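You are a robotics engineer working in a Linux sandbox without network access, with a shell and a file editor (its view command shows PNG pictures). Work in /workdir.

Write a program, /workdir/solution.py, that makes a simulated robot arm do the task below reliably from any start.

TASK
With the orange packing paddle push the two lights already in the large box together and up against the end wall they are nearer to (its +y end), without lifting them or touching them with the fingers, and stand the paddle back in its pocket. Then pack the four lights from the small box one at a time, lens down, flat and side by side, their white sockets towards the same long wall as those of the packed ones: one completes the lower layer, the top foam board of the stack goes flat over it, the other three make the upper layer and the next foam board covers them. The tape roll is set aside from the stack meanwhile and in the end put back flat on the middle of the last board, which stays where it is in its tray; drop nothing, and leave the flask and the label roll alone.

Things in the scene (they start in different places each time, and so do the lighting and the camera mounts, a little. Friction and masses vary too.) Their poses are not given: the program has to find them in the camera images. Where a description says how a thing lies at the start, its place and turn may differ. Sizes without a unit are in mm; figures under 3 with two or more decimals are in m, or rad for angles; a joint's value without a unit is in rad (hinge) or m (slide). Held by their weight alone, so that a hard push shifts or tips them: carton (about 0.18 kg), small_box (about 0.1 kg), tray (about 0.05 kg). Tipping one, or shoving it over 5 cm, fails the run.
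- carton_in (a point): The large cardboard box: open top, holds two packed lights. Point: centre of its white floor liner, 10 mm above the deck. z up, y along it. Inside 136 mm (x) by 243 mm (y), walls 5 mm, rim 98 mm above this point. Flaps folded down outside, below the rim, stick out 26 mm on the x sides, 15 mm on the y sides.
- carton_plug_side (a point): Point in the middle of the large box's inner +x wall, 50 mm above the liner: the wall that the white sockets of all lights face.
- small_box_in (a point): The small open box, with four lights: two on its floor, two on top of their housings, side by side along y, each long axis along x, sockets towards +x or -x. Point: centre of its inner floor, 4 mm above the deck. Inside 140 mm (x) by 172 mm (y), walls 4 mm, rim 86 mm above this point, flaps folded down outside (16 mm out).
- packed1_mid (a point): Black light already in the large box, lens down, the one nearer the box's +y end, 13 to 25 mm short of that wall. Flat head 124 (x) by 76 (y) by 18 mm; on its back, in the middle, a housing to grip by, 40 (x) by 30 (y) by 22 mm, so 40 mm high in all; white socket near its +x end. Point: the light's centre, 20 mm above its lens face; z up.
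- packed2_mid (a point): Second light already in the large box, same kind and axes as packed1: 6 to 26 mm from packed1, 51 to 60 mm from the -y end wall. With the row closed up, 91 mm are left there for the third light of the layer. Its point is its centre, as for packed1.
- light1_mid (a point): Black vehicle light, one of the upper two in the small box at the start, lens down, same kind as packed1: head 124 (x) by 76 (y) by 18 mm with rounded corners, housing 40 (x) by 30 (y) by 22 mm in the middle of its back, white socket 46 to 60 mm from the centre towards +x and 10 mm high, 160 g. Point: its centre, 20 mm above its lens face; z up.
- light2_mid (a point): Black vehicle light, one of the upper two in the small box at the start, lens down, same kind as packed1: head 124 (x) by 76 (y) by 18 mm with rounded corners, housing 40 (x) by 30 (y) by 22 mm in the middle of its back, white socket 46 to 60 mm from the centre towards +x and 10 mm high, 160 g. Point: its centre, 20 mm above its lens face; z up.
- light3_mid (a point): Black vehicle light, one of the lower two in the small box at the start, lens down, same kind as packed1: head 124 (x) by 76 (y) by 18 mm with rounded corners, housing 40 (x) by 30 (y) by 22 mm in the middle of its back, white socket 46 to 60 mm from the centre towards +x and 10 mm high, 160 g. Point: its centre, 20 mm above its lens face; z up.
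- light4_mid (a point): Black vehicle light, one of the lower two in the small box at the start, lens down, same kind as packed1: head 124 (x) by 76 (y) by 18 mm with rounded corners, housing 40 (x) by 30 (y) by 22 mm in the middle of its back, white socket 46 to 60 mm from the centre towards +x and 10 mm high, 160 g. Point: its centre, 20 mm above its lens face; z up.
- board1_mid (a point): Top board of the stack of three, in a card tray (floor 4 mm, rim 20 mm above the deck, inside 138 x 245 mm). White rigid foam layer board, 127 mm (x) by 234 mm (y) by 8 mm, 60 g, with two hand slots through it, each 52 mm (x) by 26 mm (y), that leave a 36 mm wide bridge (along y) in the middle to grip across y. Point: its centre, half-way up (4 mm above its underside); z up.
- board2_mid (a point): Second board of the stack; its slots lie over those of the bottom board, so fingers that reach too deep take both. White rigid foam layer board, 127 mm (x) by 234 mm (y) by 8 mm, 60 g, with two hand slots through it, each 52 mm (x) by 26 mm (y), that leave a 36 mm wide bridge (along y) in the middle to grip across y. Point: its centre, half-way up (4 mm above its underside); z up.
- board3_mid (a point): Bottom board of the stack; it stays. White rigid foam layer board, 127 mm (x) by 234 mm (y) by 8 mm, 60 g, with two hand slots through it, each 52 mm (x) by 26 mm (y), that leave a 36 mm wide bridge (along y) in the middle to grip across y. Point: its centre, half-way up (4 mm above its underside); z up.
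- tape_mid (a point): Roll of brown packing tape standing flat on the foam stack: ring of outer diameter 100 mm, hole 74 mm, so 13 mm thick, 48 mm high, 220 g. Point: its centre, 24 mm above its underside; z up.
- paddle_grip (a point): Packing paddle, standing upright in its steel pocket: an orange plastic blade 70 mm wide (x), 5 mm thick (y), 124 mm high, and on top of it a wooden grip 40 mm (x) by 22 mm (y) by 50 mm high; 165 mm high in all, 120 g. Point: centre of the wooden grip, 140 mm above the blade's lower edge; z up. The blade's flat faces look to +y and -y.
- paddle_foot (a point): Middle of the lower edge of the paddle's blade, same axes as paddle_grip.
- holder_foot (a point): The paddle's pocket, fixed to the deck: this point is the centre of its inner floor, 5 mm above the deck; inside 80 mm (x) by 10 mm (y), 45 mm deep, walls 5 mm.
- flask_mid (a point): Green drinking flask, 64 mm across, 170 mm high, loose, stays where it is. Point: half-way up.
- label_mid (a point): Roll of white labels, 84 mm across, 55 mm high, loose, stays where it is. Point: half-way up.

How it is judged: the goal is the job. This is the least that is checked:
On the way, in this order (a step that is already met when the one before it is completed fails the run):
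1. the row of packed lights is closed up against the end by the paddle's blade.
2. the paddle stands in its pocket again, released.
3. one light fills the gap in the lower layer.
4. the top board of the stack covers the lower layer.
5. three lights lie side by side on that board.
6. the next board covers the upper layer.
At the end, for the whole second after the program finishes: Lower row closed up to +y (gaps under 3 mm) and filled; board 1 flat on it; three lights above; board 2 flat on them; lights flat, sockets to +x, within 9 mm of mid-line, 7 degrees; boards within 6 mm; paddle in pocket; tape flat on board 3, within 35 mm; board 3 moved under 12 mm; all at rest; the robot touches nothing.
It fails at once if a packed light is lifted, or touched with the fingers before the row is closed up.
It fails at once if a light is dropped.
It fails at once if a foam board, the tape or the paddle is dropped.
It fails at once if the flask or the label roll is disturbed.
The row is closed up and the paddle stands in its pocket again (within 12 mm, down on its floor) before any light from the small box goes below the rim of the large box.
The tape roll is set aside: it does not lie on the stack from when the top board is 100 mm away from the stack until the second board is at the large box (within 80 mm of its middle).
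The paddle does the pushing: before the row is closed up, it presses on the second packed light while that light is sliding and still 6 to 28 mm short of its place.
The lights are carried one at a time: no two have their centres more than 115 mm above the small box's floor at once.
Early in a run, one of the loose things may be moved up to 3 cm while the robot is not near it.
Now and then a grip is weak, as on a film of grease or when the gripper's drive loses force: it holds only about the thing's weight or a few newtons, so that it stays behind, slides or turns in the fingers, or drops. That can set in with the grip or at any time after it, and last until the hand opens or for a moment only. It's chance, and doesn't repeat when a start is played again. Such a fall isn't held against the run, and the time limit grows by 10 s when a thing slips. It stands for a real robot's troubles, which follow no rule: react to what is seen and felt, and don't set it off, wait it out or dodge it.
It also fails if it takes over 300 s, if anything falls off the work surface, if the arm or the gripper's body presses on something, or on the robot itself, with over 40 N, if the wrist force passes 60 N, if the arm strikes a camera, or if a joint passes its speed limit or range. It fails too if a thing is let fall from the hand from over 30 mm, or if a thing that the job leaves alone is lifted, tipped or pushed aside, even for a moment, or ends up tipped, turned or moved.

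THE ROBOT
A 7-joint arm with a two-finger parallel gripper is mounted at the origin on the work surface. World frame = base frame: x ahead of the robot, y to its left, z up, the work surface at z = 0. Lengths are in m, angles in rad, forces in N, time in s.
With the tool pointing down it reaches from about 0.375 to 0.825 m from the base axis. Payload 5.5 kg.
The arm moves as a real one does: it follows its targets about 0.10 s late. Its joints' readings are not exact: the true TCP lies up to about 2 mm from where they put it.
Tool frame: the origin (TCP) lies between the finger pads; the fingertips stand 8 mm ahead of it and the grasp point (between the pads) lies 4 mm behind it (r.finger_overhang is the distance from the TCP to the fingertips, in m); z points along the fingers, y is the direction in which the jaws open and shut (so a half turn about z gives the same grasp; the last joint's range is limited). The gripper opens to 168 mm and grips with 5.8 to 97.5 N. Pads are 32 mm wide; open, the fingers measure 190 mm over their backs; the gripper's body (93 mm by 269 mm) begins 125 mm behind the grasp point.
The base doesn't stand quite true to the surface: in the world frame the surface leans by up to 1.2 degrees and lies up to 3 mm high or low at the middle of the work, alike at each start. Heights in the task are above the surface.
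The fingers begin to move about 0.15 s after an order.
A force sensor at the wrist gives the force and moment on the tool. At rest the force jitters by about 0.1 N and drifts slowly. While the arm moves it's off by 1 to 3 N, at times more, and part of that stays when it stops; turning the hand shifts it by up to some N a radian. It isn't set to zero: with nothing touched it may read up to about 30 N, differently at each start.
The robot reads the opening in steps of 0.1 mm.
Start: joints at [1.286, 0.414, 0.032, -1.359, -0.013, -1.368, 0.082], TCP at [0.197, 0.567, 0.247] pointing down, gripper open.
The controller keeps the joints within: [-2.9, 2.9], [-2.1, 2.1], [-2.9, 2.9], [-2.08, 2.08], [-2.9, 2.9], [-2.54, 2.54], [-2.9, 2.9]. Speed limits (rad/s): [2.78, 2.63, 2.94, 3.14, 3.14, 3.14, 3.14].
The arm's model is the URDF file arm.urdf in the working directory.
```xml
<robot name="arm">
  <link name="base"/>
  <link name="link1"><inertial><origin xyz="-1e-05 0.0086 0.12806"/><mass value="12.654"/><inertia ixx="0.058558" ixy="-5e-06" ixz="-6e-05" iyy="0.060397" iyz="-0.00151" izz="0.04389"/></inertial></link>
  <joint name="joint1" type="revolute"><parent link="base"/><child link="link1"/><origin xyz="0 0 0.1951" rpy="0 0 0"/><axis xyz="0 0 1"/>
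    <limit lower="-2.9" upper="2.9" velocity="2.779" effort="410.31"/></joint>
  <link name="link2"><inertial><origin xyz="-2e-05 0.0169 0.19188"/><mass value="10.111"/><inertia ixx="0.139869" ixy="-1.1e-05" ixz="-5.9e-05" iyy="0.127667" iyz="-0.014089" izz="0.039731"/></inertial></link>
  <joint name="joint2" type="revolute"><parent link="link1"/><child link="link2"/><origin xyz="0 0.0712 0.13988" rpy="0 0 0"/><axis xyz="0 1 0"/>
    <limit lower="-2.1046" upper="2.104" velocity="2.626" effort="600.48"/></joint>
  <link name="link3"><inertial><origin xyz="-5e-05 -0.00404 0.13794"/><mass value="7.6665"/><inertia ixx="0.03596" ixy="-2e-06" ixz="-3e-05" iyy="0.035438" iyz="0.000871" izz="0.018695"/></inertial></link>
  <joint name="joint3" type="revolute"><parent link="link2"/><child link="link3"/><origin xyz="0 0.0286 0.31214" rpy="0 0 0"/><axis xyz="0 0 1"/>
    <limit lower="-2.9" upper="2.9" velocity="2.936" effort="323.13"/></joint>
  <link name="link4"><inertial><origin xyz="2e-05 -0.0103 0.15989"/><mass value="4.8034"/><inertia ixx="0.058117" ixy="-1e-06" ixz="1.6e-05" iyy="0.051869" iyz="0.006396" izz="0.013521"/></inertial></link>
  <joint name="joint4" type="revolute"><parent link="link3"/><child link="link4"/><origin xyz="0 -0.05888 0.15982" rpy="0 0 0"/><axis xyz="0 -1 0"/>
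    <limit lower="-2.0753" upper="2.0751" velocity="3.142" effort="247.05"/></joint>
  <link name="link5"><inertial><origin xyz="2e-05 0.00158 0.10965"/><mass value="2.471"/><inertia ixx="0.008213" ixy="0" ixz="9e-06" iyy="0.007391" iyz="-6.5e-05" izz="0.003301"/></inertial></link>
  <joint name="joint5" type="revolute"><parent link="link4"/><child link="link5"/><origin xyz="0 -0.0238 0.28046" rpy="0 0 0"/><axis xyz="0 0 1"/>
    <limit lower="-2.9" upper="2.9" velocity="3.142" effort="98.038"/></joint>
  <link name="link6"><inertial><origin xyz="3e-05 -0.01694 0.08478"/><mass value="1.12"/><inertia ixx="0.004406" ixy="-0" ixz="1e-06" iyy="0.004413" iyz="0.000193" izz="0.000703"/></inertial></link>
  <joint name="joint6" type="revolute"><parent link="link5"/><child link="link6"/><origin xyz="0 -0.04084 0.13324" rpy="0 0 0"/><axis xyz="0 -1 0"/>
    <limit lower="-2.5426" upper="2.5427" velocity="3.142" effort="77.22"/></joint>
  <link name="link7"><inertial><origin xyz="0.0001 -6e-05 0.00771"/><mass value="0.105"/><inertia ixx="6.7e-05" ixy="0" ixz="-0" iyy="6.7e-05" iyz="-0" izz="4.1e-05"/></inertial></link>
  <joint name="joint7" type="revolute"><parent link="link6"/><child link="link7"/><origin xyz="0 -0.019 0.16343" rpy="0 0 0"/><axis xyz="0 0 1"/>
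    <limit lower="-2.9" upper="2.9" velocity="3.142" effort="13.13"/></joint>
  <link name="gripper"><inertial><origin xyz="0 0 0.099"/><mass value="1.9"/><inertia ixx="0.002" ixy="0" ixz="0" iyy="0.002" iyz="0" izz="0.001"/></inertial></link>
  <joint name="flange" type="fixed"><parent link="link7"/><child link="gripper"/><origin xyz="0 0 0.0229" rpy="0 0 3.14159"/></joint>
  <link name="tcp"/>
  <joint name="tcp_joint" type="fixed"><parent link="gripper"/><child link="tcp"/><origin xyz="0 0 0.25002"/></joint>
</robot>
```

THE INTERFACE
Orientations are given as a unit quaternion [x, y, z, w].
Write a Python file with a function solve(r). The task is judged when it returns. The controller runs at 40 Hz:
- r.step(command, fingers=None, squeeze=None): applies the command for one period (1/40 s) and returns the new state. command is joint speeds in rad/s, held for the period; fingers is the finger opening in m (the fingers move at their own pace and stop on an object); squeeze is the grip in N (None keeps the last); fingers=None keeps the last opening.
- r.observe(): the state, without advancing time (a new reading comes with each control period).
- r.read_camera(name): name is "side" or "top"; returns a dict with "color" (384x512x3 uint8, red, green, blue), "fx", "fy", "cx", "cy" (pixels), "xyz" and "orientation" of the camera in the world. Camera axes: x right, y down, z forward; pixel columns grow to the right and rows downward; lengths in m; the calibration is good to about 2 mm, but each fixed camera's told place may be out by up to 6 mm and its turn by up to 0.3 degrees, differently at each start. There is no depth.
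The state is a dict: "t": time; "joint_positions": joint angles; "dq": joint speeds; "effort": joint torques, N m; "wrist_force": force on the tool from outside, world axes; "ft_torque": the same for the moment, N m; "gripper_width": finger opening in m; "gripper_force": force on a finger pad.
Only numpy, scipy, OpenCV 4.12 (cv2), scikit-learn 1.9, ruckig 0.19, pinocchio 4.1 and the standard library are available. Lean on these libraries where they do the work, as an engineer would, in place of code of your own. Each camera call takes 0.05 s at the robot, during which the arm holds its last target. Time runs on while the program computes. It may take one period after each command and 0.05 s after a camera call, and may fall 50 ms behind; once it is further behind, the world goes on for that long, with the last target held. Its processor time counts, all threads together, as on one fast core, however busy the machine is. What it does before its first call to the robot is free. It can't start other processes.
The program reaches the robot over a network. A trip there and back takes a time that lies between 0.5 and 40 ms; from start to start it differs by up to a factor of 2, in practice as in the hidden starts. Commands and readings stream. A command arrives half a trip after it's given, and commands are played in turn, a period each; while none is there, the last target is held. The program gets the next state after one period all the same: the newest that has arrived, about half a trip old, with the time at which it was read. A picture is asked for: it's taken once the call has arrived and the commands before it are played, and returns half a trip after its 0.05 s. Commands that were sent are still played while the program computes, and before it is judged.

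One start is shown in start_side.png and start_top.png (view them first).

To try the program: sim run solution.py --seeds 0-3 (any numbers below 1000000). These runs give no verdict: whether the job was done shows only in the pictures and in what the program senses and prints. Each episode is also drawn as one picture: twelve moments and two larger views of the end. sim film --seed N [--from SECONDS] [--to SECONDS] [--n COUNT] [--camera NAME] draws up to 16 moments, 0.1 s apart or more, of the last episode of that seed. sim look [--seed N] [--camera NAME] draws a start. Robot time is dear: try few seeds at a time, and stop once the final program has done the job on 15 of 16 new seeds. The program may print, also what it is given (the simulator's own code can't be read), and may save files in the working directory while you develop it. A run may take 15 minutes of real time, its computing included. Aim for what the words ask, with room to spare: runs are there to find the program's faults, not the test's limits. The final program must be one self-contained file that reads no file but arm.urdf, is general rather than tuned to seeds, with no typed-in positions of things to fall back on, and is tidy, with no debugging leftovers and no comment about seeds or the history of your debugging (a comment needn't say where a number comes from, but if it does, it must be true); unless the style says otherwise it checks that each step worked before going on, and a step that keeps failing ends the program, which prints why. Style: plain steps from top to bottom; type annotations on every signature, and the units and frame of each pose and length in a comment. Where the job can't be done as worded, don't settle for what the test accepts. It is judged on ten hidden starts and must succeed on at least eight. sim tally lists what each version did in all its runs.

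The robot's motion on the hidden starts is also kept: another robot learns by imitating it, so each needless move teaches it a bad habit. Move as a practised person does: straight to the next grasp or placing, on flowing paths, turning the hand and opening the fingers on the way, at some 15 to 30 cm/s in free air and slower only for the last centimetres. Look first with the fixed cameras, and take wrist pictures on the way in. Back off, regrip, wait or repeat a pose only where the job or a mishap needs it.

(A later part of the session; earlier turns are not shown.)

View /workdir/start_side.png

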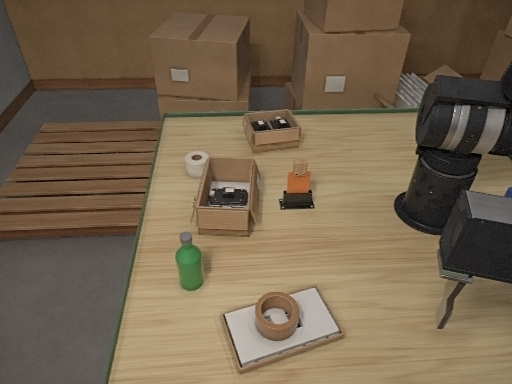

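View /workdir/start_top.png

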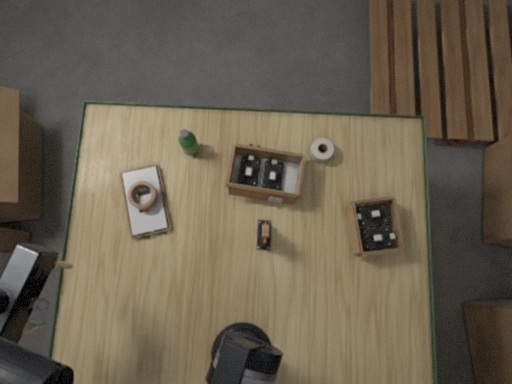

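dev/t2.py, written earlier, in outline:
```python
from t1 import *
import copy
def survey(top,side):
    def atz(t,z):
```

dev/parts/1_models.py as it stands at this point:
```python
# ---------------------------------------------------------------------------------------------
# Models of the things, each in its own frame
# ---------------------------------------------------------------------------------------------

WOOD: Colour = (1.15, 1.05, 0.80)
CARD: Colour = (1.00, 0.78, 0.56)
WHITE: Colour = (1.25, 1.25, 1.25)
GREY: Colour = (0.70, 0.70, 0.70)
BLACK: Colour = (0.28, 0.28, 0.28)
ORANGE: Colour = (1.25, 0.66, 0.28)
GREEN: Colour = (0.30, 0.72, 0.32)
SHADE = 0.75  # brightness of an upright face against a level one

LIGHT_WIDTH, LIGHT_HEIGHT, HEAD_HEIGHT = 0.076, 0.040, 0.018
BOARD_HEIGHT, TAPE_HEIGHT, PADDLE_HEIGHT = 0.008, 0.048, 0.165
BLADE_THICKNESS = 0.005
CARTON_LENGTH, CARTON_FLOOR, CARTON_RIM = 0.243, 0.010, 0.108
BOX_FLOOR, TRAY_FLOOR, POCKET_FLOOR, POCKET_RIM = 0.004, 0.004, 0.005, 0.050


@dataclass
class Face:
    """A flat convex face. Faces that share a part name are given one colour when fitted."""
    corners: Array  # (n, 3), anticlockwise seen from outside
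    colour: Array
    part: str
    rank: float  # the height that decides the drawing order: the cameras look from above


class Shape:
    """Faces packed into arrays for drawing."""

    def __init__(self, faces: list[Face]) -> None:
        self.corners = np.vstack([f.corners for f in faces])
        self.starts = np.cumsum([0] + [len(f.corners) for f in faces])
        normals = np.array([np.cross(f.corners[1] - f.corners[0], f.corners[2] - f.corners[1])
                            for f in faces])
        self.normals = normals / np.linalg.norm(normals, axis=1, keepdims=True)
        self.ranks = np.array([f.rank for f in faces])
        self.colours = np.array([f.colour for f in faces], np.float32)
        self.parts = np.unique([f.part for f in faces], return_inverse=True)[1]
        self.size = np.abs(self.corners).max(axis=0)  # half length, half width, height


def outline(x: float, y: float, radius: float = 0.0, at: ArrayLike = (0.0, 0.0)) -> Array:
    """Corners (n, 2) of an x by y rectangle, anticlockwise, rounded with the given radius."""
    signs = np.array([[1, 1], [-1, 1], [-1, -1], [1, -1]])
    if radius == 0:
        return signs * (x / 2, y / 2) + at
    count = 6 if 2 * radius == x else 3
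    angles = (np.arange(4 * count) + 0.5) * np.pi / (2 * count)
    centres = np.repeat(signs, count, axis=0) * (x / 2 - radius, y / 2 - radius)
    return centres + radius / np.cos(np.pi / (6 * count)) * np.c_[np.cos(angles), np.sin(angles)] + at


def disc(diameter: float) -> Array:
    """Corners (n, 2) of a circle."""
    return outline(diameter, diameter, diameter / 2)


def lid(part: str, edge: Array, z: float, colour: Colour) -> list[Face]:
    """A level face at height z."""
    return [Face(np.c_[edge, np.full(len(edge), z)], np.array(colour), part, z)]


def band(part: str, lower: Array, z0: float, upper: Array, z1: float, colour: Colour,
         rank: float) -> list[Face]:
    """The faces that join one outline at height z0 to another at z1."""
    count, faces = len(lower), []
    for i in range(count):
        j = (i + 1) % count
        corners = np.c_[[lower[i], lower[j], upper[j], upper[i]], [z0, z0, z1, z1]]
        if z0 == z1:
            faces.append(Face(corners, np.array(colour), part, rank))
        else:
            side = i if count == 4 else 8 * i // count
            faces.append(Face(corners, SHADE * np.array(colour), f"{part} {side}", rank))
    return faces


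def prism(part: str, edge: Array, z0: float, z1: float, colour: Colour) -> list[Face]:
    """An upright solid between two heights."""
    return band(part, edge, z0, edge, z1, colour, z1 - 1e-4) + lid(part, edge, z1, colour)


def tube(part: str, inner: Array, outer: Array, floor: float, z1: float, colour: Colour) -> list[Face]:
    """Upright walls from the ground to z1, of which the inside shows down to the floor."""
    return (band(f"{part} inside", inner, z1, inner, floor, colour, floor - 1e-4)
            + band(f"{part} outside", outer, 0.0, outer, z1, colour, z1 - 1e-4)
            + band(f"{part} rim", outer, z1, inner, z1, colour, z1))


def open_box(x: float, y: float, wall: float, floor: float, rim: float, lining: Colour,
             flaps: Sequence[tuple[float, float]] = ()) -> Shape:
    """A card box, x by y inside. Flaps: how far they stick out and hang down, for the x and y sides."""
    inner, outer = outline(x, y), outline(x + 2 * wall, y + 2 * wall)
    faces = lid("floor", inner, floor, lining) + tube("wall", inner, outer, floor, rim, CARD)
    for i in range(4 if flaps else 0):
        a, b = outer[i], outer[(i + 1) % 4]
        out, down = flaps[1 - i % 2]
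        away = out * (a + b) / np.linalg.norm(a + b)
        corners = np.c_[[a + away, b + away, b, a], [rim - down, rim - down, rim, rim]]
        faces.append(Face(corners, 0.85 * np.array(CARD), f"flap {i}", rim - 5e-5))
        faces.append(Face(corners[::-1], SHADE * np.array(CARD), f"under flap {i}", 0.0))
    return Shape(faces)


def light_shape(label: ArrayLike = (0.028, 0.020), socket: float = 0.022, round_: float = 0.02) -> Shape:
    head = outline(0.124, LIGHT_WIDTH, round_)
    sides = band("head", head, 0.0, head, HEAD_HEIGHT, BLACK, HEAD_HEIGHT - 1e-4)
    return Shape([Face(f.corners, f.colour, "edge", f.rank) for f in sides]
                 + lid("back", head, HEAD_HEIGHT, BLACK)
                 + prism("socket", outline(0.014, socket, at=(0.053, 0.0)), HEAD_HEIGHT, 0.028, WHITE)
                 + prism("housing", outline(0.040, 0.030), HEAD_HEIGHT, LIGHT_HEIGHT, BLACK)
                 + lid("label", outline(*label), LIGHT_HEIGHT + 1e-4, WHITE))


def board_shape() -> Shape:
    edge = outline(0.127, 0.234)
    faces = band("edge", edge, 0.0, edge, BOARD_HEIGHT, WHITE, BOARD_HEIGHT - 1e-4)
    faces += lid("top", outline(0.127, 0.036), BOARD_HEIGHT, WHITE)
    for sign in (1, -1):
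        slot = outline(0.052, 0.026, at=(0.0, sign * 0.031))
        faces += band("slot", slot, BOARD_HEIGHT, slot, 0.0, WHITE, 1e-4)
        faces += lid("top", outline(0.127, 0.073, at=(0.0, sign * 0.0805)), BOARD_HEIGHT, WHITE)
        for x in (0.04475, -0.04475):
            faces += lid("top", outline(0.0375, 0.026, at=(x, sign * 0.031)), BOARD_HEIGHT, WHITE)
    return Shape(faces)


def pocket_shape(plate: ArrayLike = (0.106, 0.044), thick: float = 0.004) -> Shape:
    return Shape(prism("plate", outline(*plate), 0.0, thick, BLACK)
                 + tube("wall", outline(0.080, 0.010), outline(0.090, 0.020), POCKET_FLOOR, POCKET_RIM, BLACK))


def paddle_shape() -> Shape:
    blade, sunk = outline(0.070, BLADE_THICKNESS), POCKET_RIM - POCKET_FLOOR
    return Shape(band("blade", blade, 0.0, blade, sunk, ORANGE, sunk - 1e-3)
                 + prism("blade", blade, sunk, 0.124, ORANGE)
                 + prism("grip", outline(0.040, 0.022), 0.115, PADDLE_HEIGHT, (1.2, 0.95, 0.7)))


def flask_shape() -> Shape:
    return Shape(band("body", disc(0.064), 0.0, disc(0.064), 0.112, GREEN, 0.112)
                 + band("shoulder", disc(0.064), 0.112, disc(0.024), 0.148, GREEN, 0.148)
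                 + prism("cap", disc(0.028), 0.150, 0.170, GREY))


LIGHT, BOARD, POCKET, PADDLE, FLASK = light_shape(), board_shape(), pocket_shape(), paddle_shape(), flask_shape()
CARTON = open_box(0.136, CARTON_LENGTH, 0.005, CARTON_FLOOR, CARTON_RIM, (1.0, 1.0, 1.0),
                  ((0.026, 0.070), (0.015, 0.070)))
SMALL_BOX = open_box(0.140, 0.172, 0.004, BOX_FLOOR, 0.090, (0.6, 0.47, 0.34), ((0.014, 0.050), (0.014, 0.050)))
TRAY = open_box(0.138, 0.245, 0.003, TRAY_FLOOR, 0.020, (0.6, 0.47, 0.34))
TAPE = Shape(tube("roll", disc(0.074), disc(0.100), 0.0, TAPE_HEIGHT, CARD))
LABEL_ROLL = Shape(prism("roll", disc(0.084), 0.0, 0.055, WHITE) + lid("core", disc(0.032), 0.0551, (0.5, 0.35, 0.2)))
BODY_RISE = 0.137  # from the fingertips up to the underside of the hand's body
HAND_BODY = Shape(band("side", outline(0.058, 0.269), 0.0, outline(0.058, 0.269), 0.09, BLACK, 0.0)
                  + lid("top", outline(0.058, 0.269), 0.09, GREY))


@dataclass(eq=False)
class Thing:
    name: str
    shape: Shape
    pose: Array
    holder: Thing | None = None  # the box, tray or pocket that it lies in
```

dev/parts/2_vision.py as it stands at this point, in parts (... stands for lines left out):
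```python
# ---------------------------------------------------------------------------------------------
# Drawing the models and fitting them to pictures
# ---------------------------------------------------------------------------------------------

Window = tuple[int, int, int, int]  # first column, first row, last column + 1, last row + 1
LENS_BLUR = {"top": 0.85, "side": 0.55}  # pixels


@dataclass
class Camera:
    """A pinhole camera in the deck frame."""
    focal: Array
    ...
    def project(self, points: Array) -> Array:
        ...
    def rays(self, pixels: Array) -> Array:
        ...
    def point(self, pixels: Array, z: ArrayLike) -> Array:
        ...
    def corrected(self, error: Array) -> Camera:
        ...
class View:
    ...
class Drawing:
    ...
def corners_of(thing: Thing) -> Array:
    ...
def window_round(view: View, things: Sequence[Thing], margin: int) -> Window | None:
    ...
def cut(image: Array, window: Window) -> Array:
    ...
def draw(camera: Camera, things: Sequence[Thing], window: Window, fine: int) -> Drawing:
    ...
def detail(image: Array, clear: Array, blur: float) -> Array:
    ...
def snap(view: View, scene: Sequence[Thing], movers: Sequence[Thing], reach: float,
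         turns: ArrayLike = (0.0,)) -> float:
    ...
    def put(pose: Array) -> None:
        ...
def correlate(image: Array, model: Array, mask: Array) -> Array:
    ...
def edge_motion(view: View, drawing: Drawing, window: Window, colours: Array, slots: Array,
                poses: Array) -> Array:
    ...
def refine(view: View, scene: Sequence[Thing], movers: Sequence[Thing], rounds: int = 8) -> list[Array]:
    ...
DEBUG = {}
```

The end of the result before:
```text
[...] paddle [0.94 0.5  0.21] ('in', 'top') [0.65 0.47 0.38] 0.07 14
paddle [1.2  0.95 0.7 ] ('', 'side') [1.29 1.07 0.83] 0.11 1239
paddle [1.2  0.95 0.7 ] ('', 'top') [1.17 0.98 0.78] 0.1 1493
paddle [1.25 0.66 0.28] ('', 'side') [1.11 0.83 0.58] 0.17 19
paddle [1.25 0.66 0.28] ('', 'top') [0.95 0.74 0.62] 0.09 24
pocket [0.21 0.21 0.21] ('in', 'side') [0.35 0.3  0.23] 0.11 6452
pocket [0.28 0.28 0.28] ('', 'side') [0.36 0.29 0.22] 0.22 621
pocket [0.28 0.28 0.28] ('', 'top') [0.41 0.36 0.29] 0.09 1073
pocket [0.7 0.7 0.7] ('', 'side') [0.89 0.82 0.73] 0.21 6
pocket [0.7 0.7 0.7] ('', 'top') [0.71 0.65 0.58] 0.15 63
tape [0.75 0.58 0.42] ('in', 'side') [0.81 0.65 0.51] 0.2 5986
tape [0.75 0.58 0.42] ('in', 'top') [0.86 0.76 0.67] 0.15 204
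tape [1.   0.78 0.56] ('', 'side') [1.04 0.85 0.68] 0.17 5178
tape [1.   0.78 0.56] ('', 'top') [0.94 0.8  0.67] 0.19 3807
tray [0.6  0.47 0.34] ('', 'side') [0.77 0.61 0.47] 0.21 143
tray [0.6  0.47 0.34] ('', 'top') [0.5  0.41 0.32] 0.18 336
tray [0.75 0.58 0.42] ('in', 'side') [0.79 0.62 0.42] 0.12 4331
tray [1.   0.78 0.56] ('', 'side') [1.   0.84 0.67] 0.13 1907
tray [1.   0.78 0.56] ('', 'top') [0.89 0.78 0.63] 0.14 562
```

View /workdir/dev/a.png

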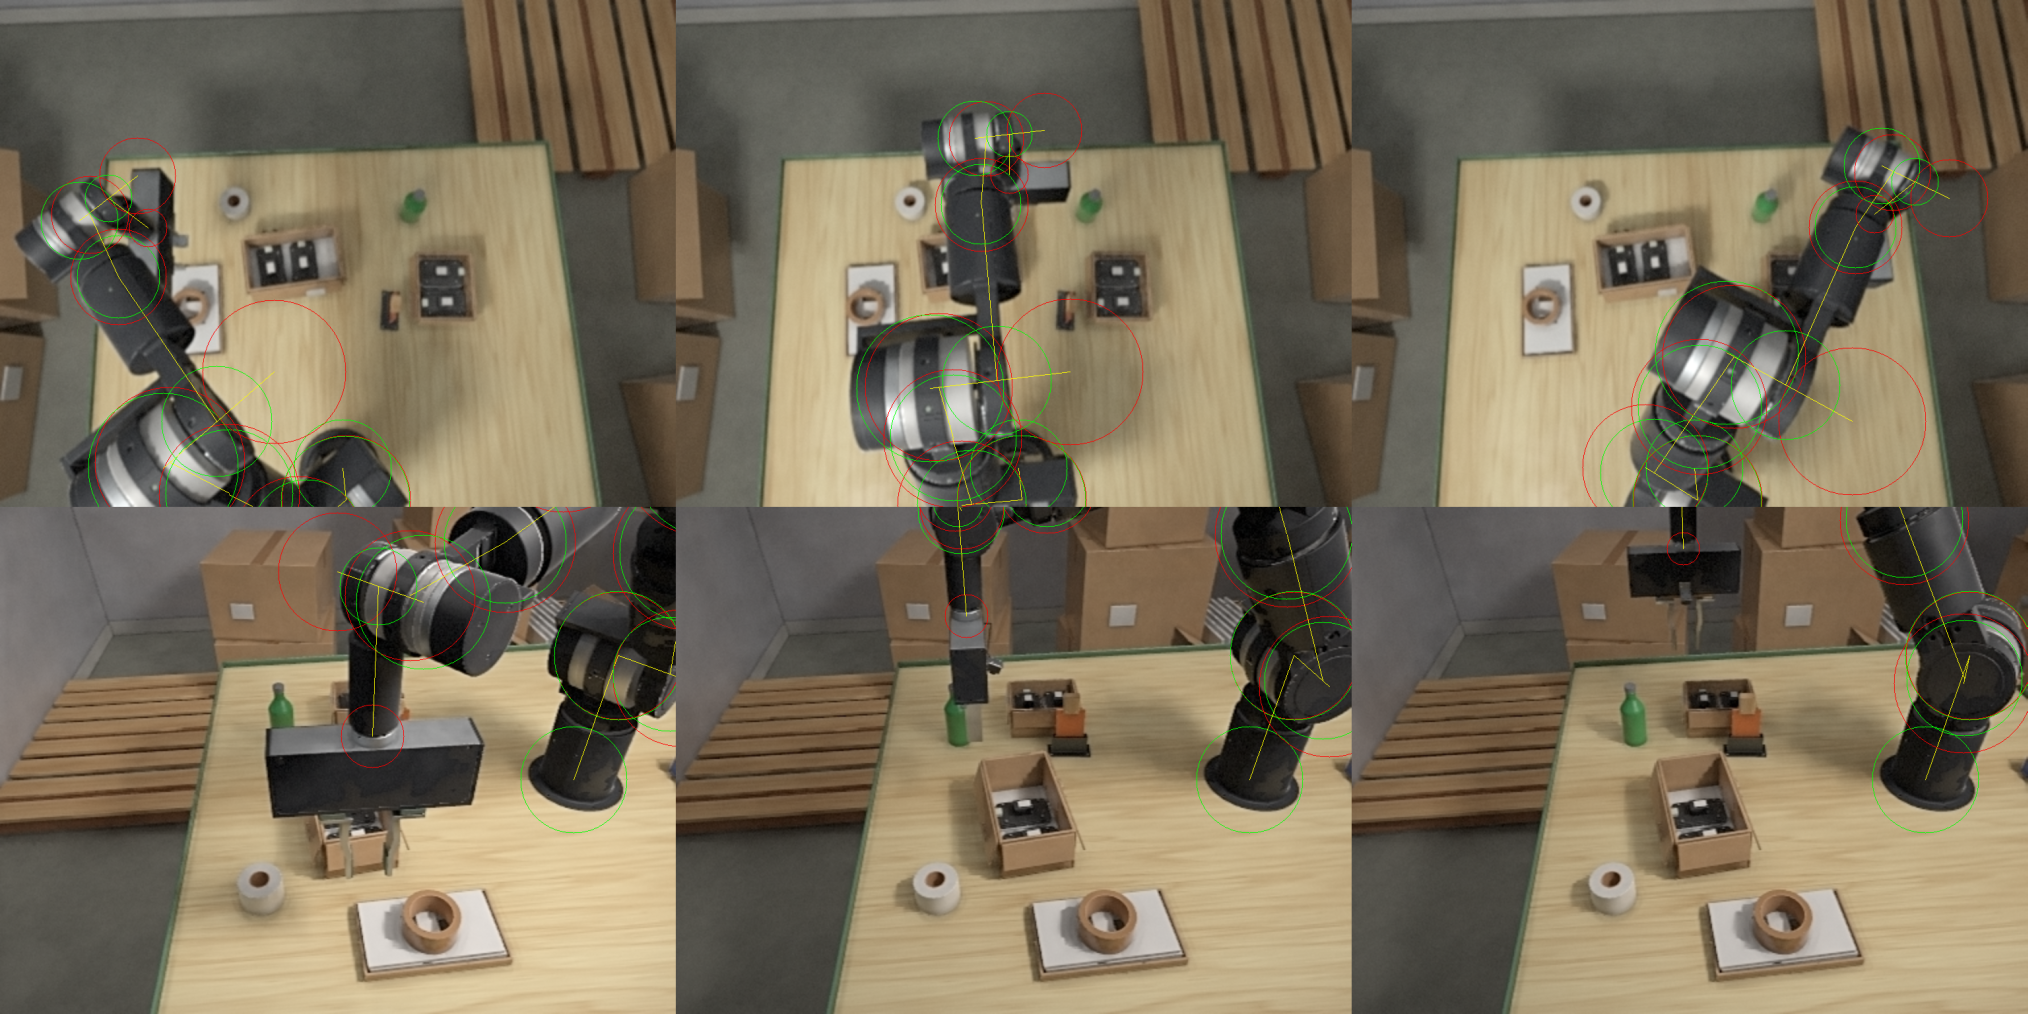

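```bash
cd /workdir/dev; python - <<'E'
s=open('parts/1_models.py').read()
s=s.replace('''WOOD: Colour = (1.15, 1.05, 0.80)
CARD: Colour = (1.00, 0.78, 0.56)
WHITE: Colour = (1.25, 1.25, 1.25)
GREY: Colour = (0.70, 0.70, 0.70)
BLACK: Colour = (0.28, 0.28, 0.28)
ORANGE: Colour = (1.25, 0.66, 0.28)
GREEN: Colour = (0.30, 0.72, 0.32)
SHADE = 0.75''','''WOOD: Colour = (1.17, 1.04, 0.81)
CARD: Colour = (1.04, 0.86, 0.66)
SHADOW: Colour = (0.50, 0.41, 0.32)
WHITE: Colour = (1.33, 1.31, 1.28)
GREY: Colour = (0.90, 0.87, 0.82)
BLACK: Colour = (0.37, 0.35, 0.32)
ORANGE: Colour = (1.35, 0.78, 0.44)
GREEN: Colour = (0.45, 0.95, 0.45)
SHADE = 0.72''')
i=s.index('def open_box'); j=s.index('def board_shape')
s=s[:i]+'''def screws(x: float, y: float, size: float, z: float) -> list[Face]:
    """Four bright screw heads at the corners of an x by y rectangle."""
    return [f for at in outline(x, y) for f in lid("screws", outline(size, size, at=at), z, GREY)]


def open_box(x: float, y: float, wall: float, floor: float, rim: float,
             flaps: Sequence[tuple[float, float]] = ()) -> list[Face]:
    """A card box, x by y inside. Flaps: how far they stick out and hang down, on the x and y sides."""
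    inner, outer = outline(x, y), outline(x + 2 * wall, y + 2 * wall)
    faces = lid("floor", inner, floor, SHADOW) + tube("wall", inner, outer, floor, rim, CARD)
    for i in range(4 if flaps else 0):
        a, b = outer[i], outer[(i + 1) % 4]
        out, down = flaps[1 - i % 2]
        away, along = (a + b) / np.linalg.norm(a + b), (b - a) / np.linalg.norm(b - a)
        a, b = a + 0.004 * along, b - 0.004 * along
        corners = np.c_[[a + out * away, b + out * away, b + wall * away, a + wall * away],
                        [rim - down, rim - down, rim - 0.001, rim - 0.001]]
        faces.append(Face(corners, 0.85 * np.array(CARD), f"flap {i}", rim - 5e-5))
        faces.append(Face(corners[::-1], SHADE * np.array(CARD), f"under flap {i}", 0.0))
    return faces


def light_shape() -> Shape:
    head = outline(0.122, 0.073, 0.018)
    sides = band("head", head, 0.0, head, HEAD_HEIGHT, BLACK, HEAD_HEIGHT - 1e-4)
    return Shape([Face(f.corners, f.colour, "edge", f.rank) for f in sides]
                 + lid("back", head, HEAD_HEIGHT, BLACK) + screws(0.080, 0.052, 0.0045, 0.020)
                 + prism("socket", outline(0.0134, 0.0185, at=(0.053, 0.0)), HEAD_HEIGHT, 0.0273, WHITE)
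                 + prism("housing", outline(0.040, 0.030), HEAD_HEIGHT, LIGHT_HEIGHT, BLACK)
                 + lid("label", outline(0.027, 0.019, at=(-0.0038, 0.0)), LIGHT_HEIGHT + 1e-4, WHITE))


'''+s[j:]
i=s.index('def pocket_shape'); j=s.index('def paddle_shape')
s=s[:i]+'''def pocket_shape() -> Shape:
    return Shape(prism("plate", outline(0.108, 0.049), 0.0, 0.003, BLACK) + screws(0.094, 0.036, 0.008, 0.005)
                 + tube("wall", outline(0.080, 0.010), outline(0.090, 0.020), POCKET_FLOOR, POCKET_RIM, BLACK))


'''+s[j:]
s=s.replace("(1.2, 0.95, 0.7)","(1.25, 1.02, 0.78)")
i=s.index('CARTON = open_box'); j=s.index('TAPE = Shape')
s=s[:i]+'''CARTON = Shape(open_box(0.136, CARTON_LENGTH, 0.005, CARTON_FLOOR, CARTON_RIM, ((0.025, 0.067), (0.010, 0.070)))
               + lid("liner", outline(0.130, 0.237), CARTON_FLOOR + 5e-5, GREY))
SMALL_BOX = Shape(open_box(0.140, 0.172, 0.004, BOX_FLOOR, 0.090, ((0.015, 0.043), (0.009, 0.058))))
TRAY = Shape(open_box(0.138, 0.245, 0.005, TRAY_FLOOR, 0.020))
'''+s[j:]
s=s.replace("(0.5, 0.35, 0.2)","SHADOW")
open('parts/1_models.py','w').write(s)
s=open('parts/2_vision.py').read()
s=s.replace('{"top": 0.85, "side": 0.55}','{"top": 0.77, "side": 0.2}')
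open('parts/2_vision.py','w').write(s)
E
cat > t6.py <<'E'
from t2 import *
import glob, kin, t1
DRUMS=[('joint3',2,(0,0,-.3),(0,0,.1),.10),('joint4',1,(0,-.045,0),(0,.165,0),.115),('joint4',2,(0,-.024,0),(0,-.024,.2),.045),('joint4',2,(0,-.024,.15),(0,-.024,.33),.062),('joint5',2,(0,0,0),(0,0,.13),.055),('joint6',1,(0,-.045,0),(0,.118,0),.058),('joint6',2,(0,-.019,0),(0,-.019,.205),.036)]
def armmask(view,q):
    kin.fk(q); m=np.ones((384,512),'f4'); ring=disc(2.)
    for j,ax,a,b,r in DRUMS:
        T=DECK.inverse()*kin.D.oMi[kin.M.getJointId(j)]; rim=np.insert(ring*r,ax,0,axis=1); P=np.vstack([rim+a,rim+b])@T.rotation.T+T.translation
        cv2.fillConvexPoly(m,cv2.convexHull(view.camera.project(P).round().astype('i4')),0)
    return m
def hand(q):
    T=DECK.inverse()*kin.fk(q); return T
def body(p): 
    o=outline(p['w'],p['l']); return Shape(band("side", o, -p['h']/2, o, p['h']/2, BLACK, 0.0)+ lid("top", o, p['h']/2, GREY))
data=[]
for f in sorted(glob.glob('p2/*'))+['probe1.pk']:
    log,pics=pickle.load(open(f,'rb'))
    for p in pics[:7]:
        for c in('top','side'):
            v=mkview(c,p[c]); v.clear=armmask(v,p['s']['joint_positions']); data.append((f,v,hand(p['s']['joint_positions'])))
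def fit(v,T,p,sn=True,pose=None):
    h=Thing('hand',body(p),np.r_[T.act(np.array([0,0,.008-p['zc']])),kin.yaw_of(T.rotation)] if pose is None else pose.copy()); p0=h.pose.copy()
    s=snap(v,[h],[h],0.02) if sn else 0; DEBUG['cost']=0; cov=refine(v,[h],[h])[0]; return h,p0,s,cov
if __name__=='__main__':
    p=dict(w=.058,l=.269,h=.09,zc=.182)
    poses=[fit(v,T,p)[0].pose for f,v,T in data]; ws=[window_round(v,[Thing('',body(p),q)],6) for (f,v,T),q in zip(data,poses)]; wr=t1.window_round
    def cost(p):
        c=0
        for (f,v,T),q,w in zip(data,poses,ws):
            t1.window_round=lambda *a:w; fit(v,T,p,False,q); c+=DEBUG['cost']
        t1.window_round=wr; return c
    for it in range(3):
        for k in 'wlh':
            h=.0015; c=[cost({**p,k:p[k]+d*h}) for d in(-1,0,1)]; den=c[0]-2*c[1]+c[2]; p[k]+=h*(np.clip((c[0]-c[2])/2/den,-2,2) if den>0 else (-2 if c[0]<c[2] else 2))
        print(p,c)
    pan=[]
    for n,(f,v,T) in enumerate(data):
        h,p0,s,cov=fit(v,T,p); print(f,v.name,p0.round(2),round(s,2),((h.pose-p0)*[1e3,1e3,0,57]).round(1),(np.sqrt(np.diag(cov))*[1e3,1e3,57]).round(2))
        if n<10: v2=View(v.name,v.camera,v.image*(.6+.4*v.clear[...,None]),v.clear); pan.append(panel(v2,[h],400))
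    cv2.imwrite('a.png',np.vstack([np.hstack(pan[0::2]),np.hstack(pan[1::2])]))
E
OMP_NUM_THREADS=1 python t6.py
```

View /workdir/dev/a.png

```text
{'w': np.float64(0.061000000000000006), 'l': np.float64(0.271286630505631), 'h': 0.093, 'zc': 0.182} [153077.74127197266, 152512.19772338867, 151835.8567352295]
{'w': np.float64(0.06076048517943294), 'l': np.float64(0.27215248355827015), 'h': np.float64(0.096), 'zc': 0.182} [151699.20475769043, 150599.4112548828, 149724.03964233398]
{'w': np.float64(0.06046276982459282), 'l': np.float64(0.2714046444648142), 'h': np.float64(0.099), 'zc': 0.182} [149737.6719970703, 148873.7218017578, 146975.939453125]
p2/26321.pk top [0.19 0.57 0.42 1.24] 0.38 [23.8  9.7  0.  -3.2] [1.37 0.79 0.47]
p2/26321.pk side [0.19 0.57 0.42 1.24] 0.55 [-18.7 -28.1   0.   -0.2] [0.3  0.64 0.36]
p2/26321.pk top [0.55 0.38 0.37 1.57] 0.9 [ 3.6 18.2  0.   1.1] [0.15 0.06 0.04]
p2/26321.pk side [0.55 0.38 0.37 1.57] 0.83 [ -4.8 -33.2   0.   -0.5] [0.06 0.04 0.03]
p2/26321.pk top [ 0.65 -0.    0.37  0.  ] 0.94 [5.1 9.1 0.  0.7] [0.2  0.13 0.12]
p2/26321.pk side [ 0.65 -0.    0.37  0.  ] 0.79 [  0.2 -53.7   0.   -0.5] [0.14 0.14 0.05]
p2/26321.pk top [ 0.47 -0.    0.37 -1.57] 0.72 [2.6 9.2 0.  0. ] [0.18 0.21 0.13]
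p2/26321.pk side [ 0.47 -0.    0.37 -1.57] 0.74 [ -5.5 -41.2   0.    1.1] [0.11 0.44 0.23]
p2/26321.pk top [ 0.55 -0.38  0.37 -1.57] 0.91 [ 5.5 -1.6  0.  -0.2] [0.34 2.05 1.04]
p2/26321.pk side [ 0.55 -0.38  0.37 -1.57] 0.77 [ -4.9 -69.8   0.    0.6] [0.53 0.68 0.46]
p2/26430.pk top [0.19 0.57 0.42 1.24] 0.63 [21.1  5.7  0.   0.7] [0.55 0.29 0.18]
p2/26430.pk side [0.19 0.57 0.42 1.24] 0.69 [-13.8 -12.9   0.   -4.2] [0.17 0.31 0.18]
p2/26430.pk top [0.55 0.38 0.37 1.57] 0.87 [5.9 8.1 0.  0.5] [0.36 0.1  0.07]
p2/26430.pk side [0.55 0.38 0.37 1.57] 0.83 [ -5.3 -30.3   0.   -0.3] [0.08 0.03 0.02]
p2/26430.pk top [ 0.65 -0.    0.37  0.  ] 0.87 [ 5.7 -1.3  0.  -0.1] [0.22 0.2  0.15]
p2/26430.pk side [ 0.65 -0.    0.37  0.  ] 0.68 [  3.8 -45.9   0.    1. ] [1.06 0.18 0.45]
p2/26430.pk top [ 0.47 -0.    0.37 -1.57] 0.28 [-23.1  16.4   0.   -0.5] [7.91 3.54 5.49]
p2/26430.pk side [ 0.47 -0.    0.37 -1.57] 0.75 [ -5.1 -48.1   0.   -0.7] [0.1  0.13 0.08]
p2/26430.pk top [ 0.55 -0.38  0.37 -1.57] 0.86 [ 3.8 -9.9  0.  -0.3] [0.19 0.89 0.49]
p2/26430.pk side [ 0.55 -0.38  0.37 -1.57] 0.76 [ -1.1 -62.    0.   -1.6] [0.3  0.33 0.21]
p2/27308.pk top [0.19 0.57 0.42 1.24] 0.66 [14.8 -2.3  0.   0.1] [0.68 0.37 0.25]
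p2/27308.pk side [0.19 0.57 0.42 1.24] 0.67 [-18.1 -28.2   0.   -0.6] [0.22 0.44 0.29]
p2/27308.pk top [0.55 0.38 0.37 1.57] 0.9 [8.2 8.5 0.  0.7] [0.19 0.06 0.04]
p2/27308.pk side [0.55 0.38 0.37 1.57] 0.79 [ -4.1 -34.2   0.    0.1] [0.11 0.08 0.05]
p2/27308.pk top [ 0.65 -0.    0.37  0.  ] 0.87 [ 8.  -1.5  0.   0.6] [0.28 0.18 0.17]
p2/27308.pk side [ 0.65 -0.    0.37  0.  ] 0.74 [  4.8 -51.7   0.    0.8] [0.12 0.21 0.04]
p2/27308.pk top [ 0.47 -0.    0.37 -1.57] 0.56 [-27.   -3.1   0.   -0.3] [5.08 0.7  0.61]
p2/27308.pk side [ 0.47 -0.    0.37 -1.57] 0.68 [ -3.9 -38.4   0.    0.2] [0.14 0.3  0.09]
p2/27308.pk top [ 0.55 -0.38  0.37 -1.57] 0.85 [  7.1 -10.5   0.    0.1] [0.32 1.97 1.  ]
p2/27308.pk side [ 0.55 -0.38  0.37 -1.57] 0.55 [  0.9 -77.2   0.   -2.4] [0.37 0.51 0.32]
p2/27469.pk top [0.19 0.57 0.42 1.24] 0.6 [18.7  2.8  0.  -1.1] [0.64 0.48 0.32]
p2/27469.pk side [0.19 0.57 0.42 1.24] 0.69 [-7.8 -9.7  0.  -0.2] [0.1  0.25 0.14]
p2/27469.pk top [0.55 0.38 0.37 1.57] 0.9 [12.2 11.7  0.   0.5] [0.24 0.04 0.03]
p2/27469.pk side [0.55 0.38 0.37 1.57] 0.81 [  2.7 -24.9   0.   -0.7] [0.26 0.1  0.07]
p2/27469.pk top [ 0.65 -0.    0.37  0.  ] 0.91 [16.4 -0.2  0.   1.3] [0.21 0.12 0.13]
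p2/27469.pk side [ 0.65 -0.    0.37  0.  ] 0.76 [ 10.1 -40.    0.    0.4] [0.13 0.23 0.03]
p2/27469.pk top [ 0.47 -0.    0.37 -1.57] 0.64 [14.2  0.4  0.   0.6] [0.23 0.17 0.09]
p2/27469.pk side [ 0.47 -0.    0.37 -1.57] 0.73 [  0.7 -29.7   0.    0.6] [0.12 0.27 0.15]
p2/27469.pk top [ 0.55 -0.38  0.37 -1.57] 0.75 [ 15.9 -12.3   0.    0. ] [0.49 2.56 1.28]
p2/27469.pk side [ 0.55 -0.38  0.37 -1.57] 0.69 [  7.3 -49.    0.   -1.6] [0.2  0.4  0.26]
p2/28773.pk top [0.19 0.57 0.42 1.24] 0.69 [10.7  7.9  0.   0.1] [0.19 0.12 0.08]
p2/28773.pk side [0.19 0.57 0.42 1.24] 0.61 [-11.8 -17.2   0.   -0.5] [0.18 0.3  0.2 ]
p2/28773.pk top [0.55 0.38 0.37 1.57] 0.83 [2.7 7.  0.  0.3] [0.18 0.04 0.03]
p2/28773.pk side [0.55 0.38 0.37 1.57] 0.78 [ -4.5 -36.1   0.   -1. ] [0.07 0.04 0.03]
p2/28773.pk top [ 0.65 -0.    0.37  0.  ] 0.94 [10.9 -3.2  0.   0.9] [0.17 0.15 0.11]
p2/28773.pk side [ 0.65 -0.    0.37  0.  ] 0.74 [  2.  -41.6   0.   -0. ] [0.2  0.19 0.08]
p2/28773.pk top [ 0.47 -0.    0.37 -1.57] 0.53 [10.  -5.7  0.   0.3] [0.29 0.22 0.13]
p2/28773.pk side [ 0.47 -0.    0.37 -1.57] 0.62 [ -6.  -49.9   0.    1.4] [0.13 0.6  0.17]
p2/28773.pk top [ 0.55 -0.38  0.37 -1.57] 0.63 [ 12.9 -27.7   0.   -3. ] [0.24 2.24 1.16]
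p2/28773.pk side [ 0.55 -0.38  0.37 -1.57] 0.54 [  1.1 -63.5   0.    2. ] [0.41 0.83 0.49]
probe1.pk top [0.19 0.57 0.42 1.24] 0.62 [19.8  1.2  0.   0.7] [0.57 0.29 0.19]
probe1.pk side [0.19 0.57 0.42 1.24] 0.55 [ -8.8 -20.1   0.    0.1] [0.29 0.74 0.39]
probe1.pk top [0.58 0.4  0.29 1.57] 0.88 [15.2 11.9  0.   0.6] [0.19 0.07 0.04]
probe1.pk side [0.58 0.4  0.29 1.57] 0.84 [ -3.6 -25.9   0.   -0.4] [0.09 0.03 0.02]
probe1.pk top [ 0.42 -0.02  0.41  0.  ] 0.38 [10.6  6.1  0.   0.4] [0.61 0.54 0.37]
probe1.pk side [ 0.42 -0.02  0.41  0.  ] 0.74 [-12.6 -56.4   0.    0.9] [0.11 0.21 0.06]
probe1.pk top [ 0.63  0.05  0.39 -0.  ] 0.86 [16.8 -0.2  0.  -0.7] [0.27 0.2  0.18]
probe1.pk side [ 0.63  0.05  0.39 -0.  ] 0.77 [ -1.3 -50.    0.   -0.4] [0.37 0.11 0.17]
probe1.pk top [0.63 0.05 0.31 0.  ] 0.81 [15.5  0.1  0.  -0.3] [0.28 0.28 0.19]
probe1.pk side [0.63 0.05 0.31 0.  ] 0.81 [ -5.1 -41.1   0.   -1.8] [0.19 0.12 0.06]
probe1.pk top [ 0.63  0.05  0.39 -0.  ] 0.86 [16.2  0.1  0.  -0.7] [0.27 0.21 0.18]
probe1.pk side [ 0.63  0.05  0.39 -0.  ] 0.78 [ -1.7 -49.2   0.   -0.7] [0.39 0.17 0.18]
probe1.pk top [ 0.48 -0.22  0.37 -1.57] 0.46 [-3.2 32.4  0.  13.2] [2.82 6.13 2.9 ]
probe1.pk side [ 0.48 -0.22  0.37 -1.57] 0.65 [ -5.4 -61.6   0.   -0. ] [0.22 0.33 0.1 ]
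```

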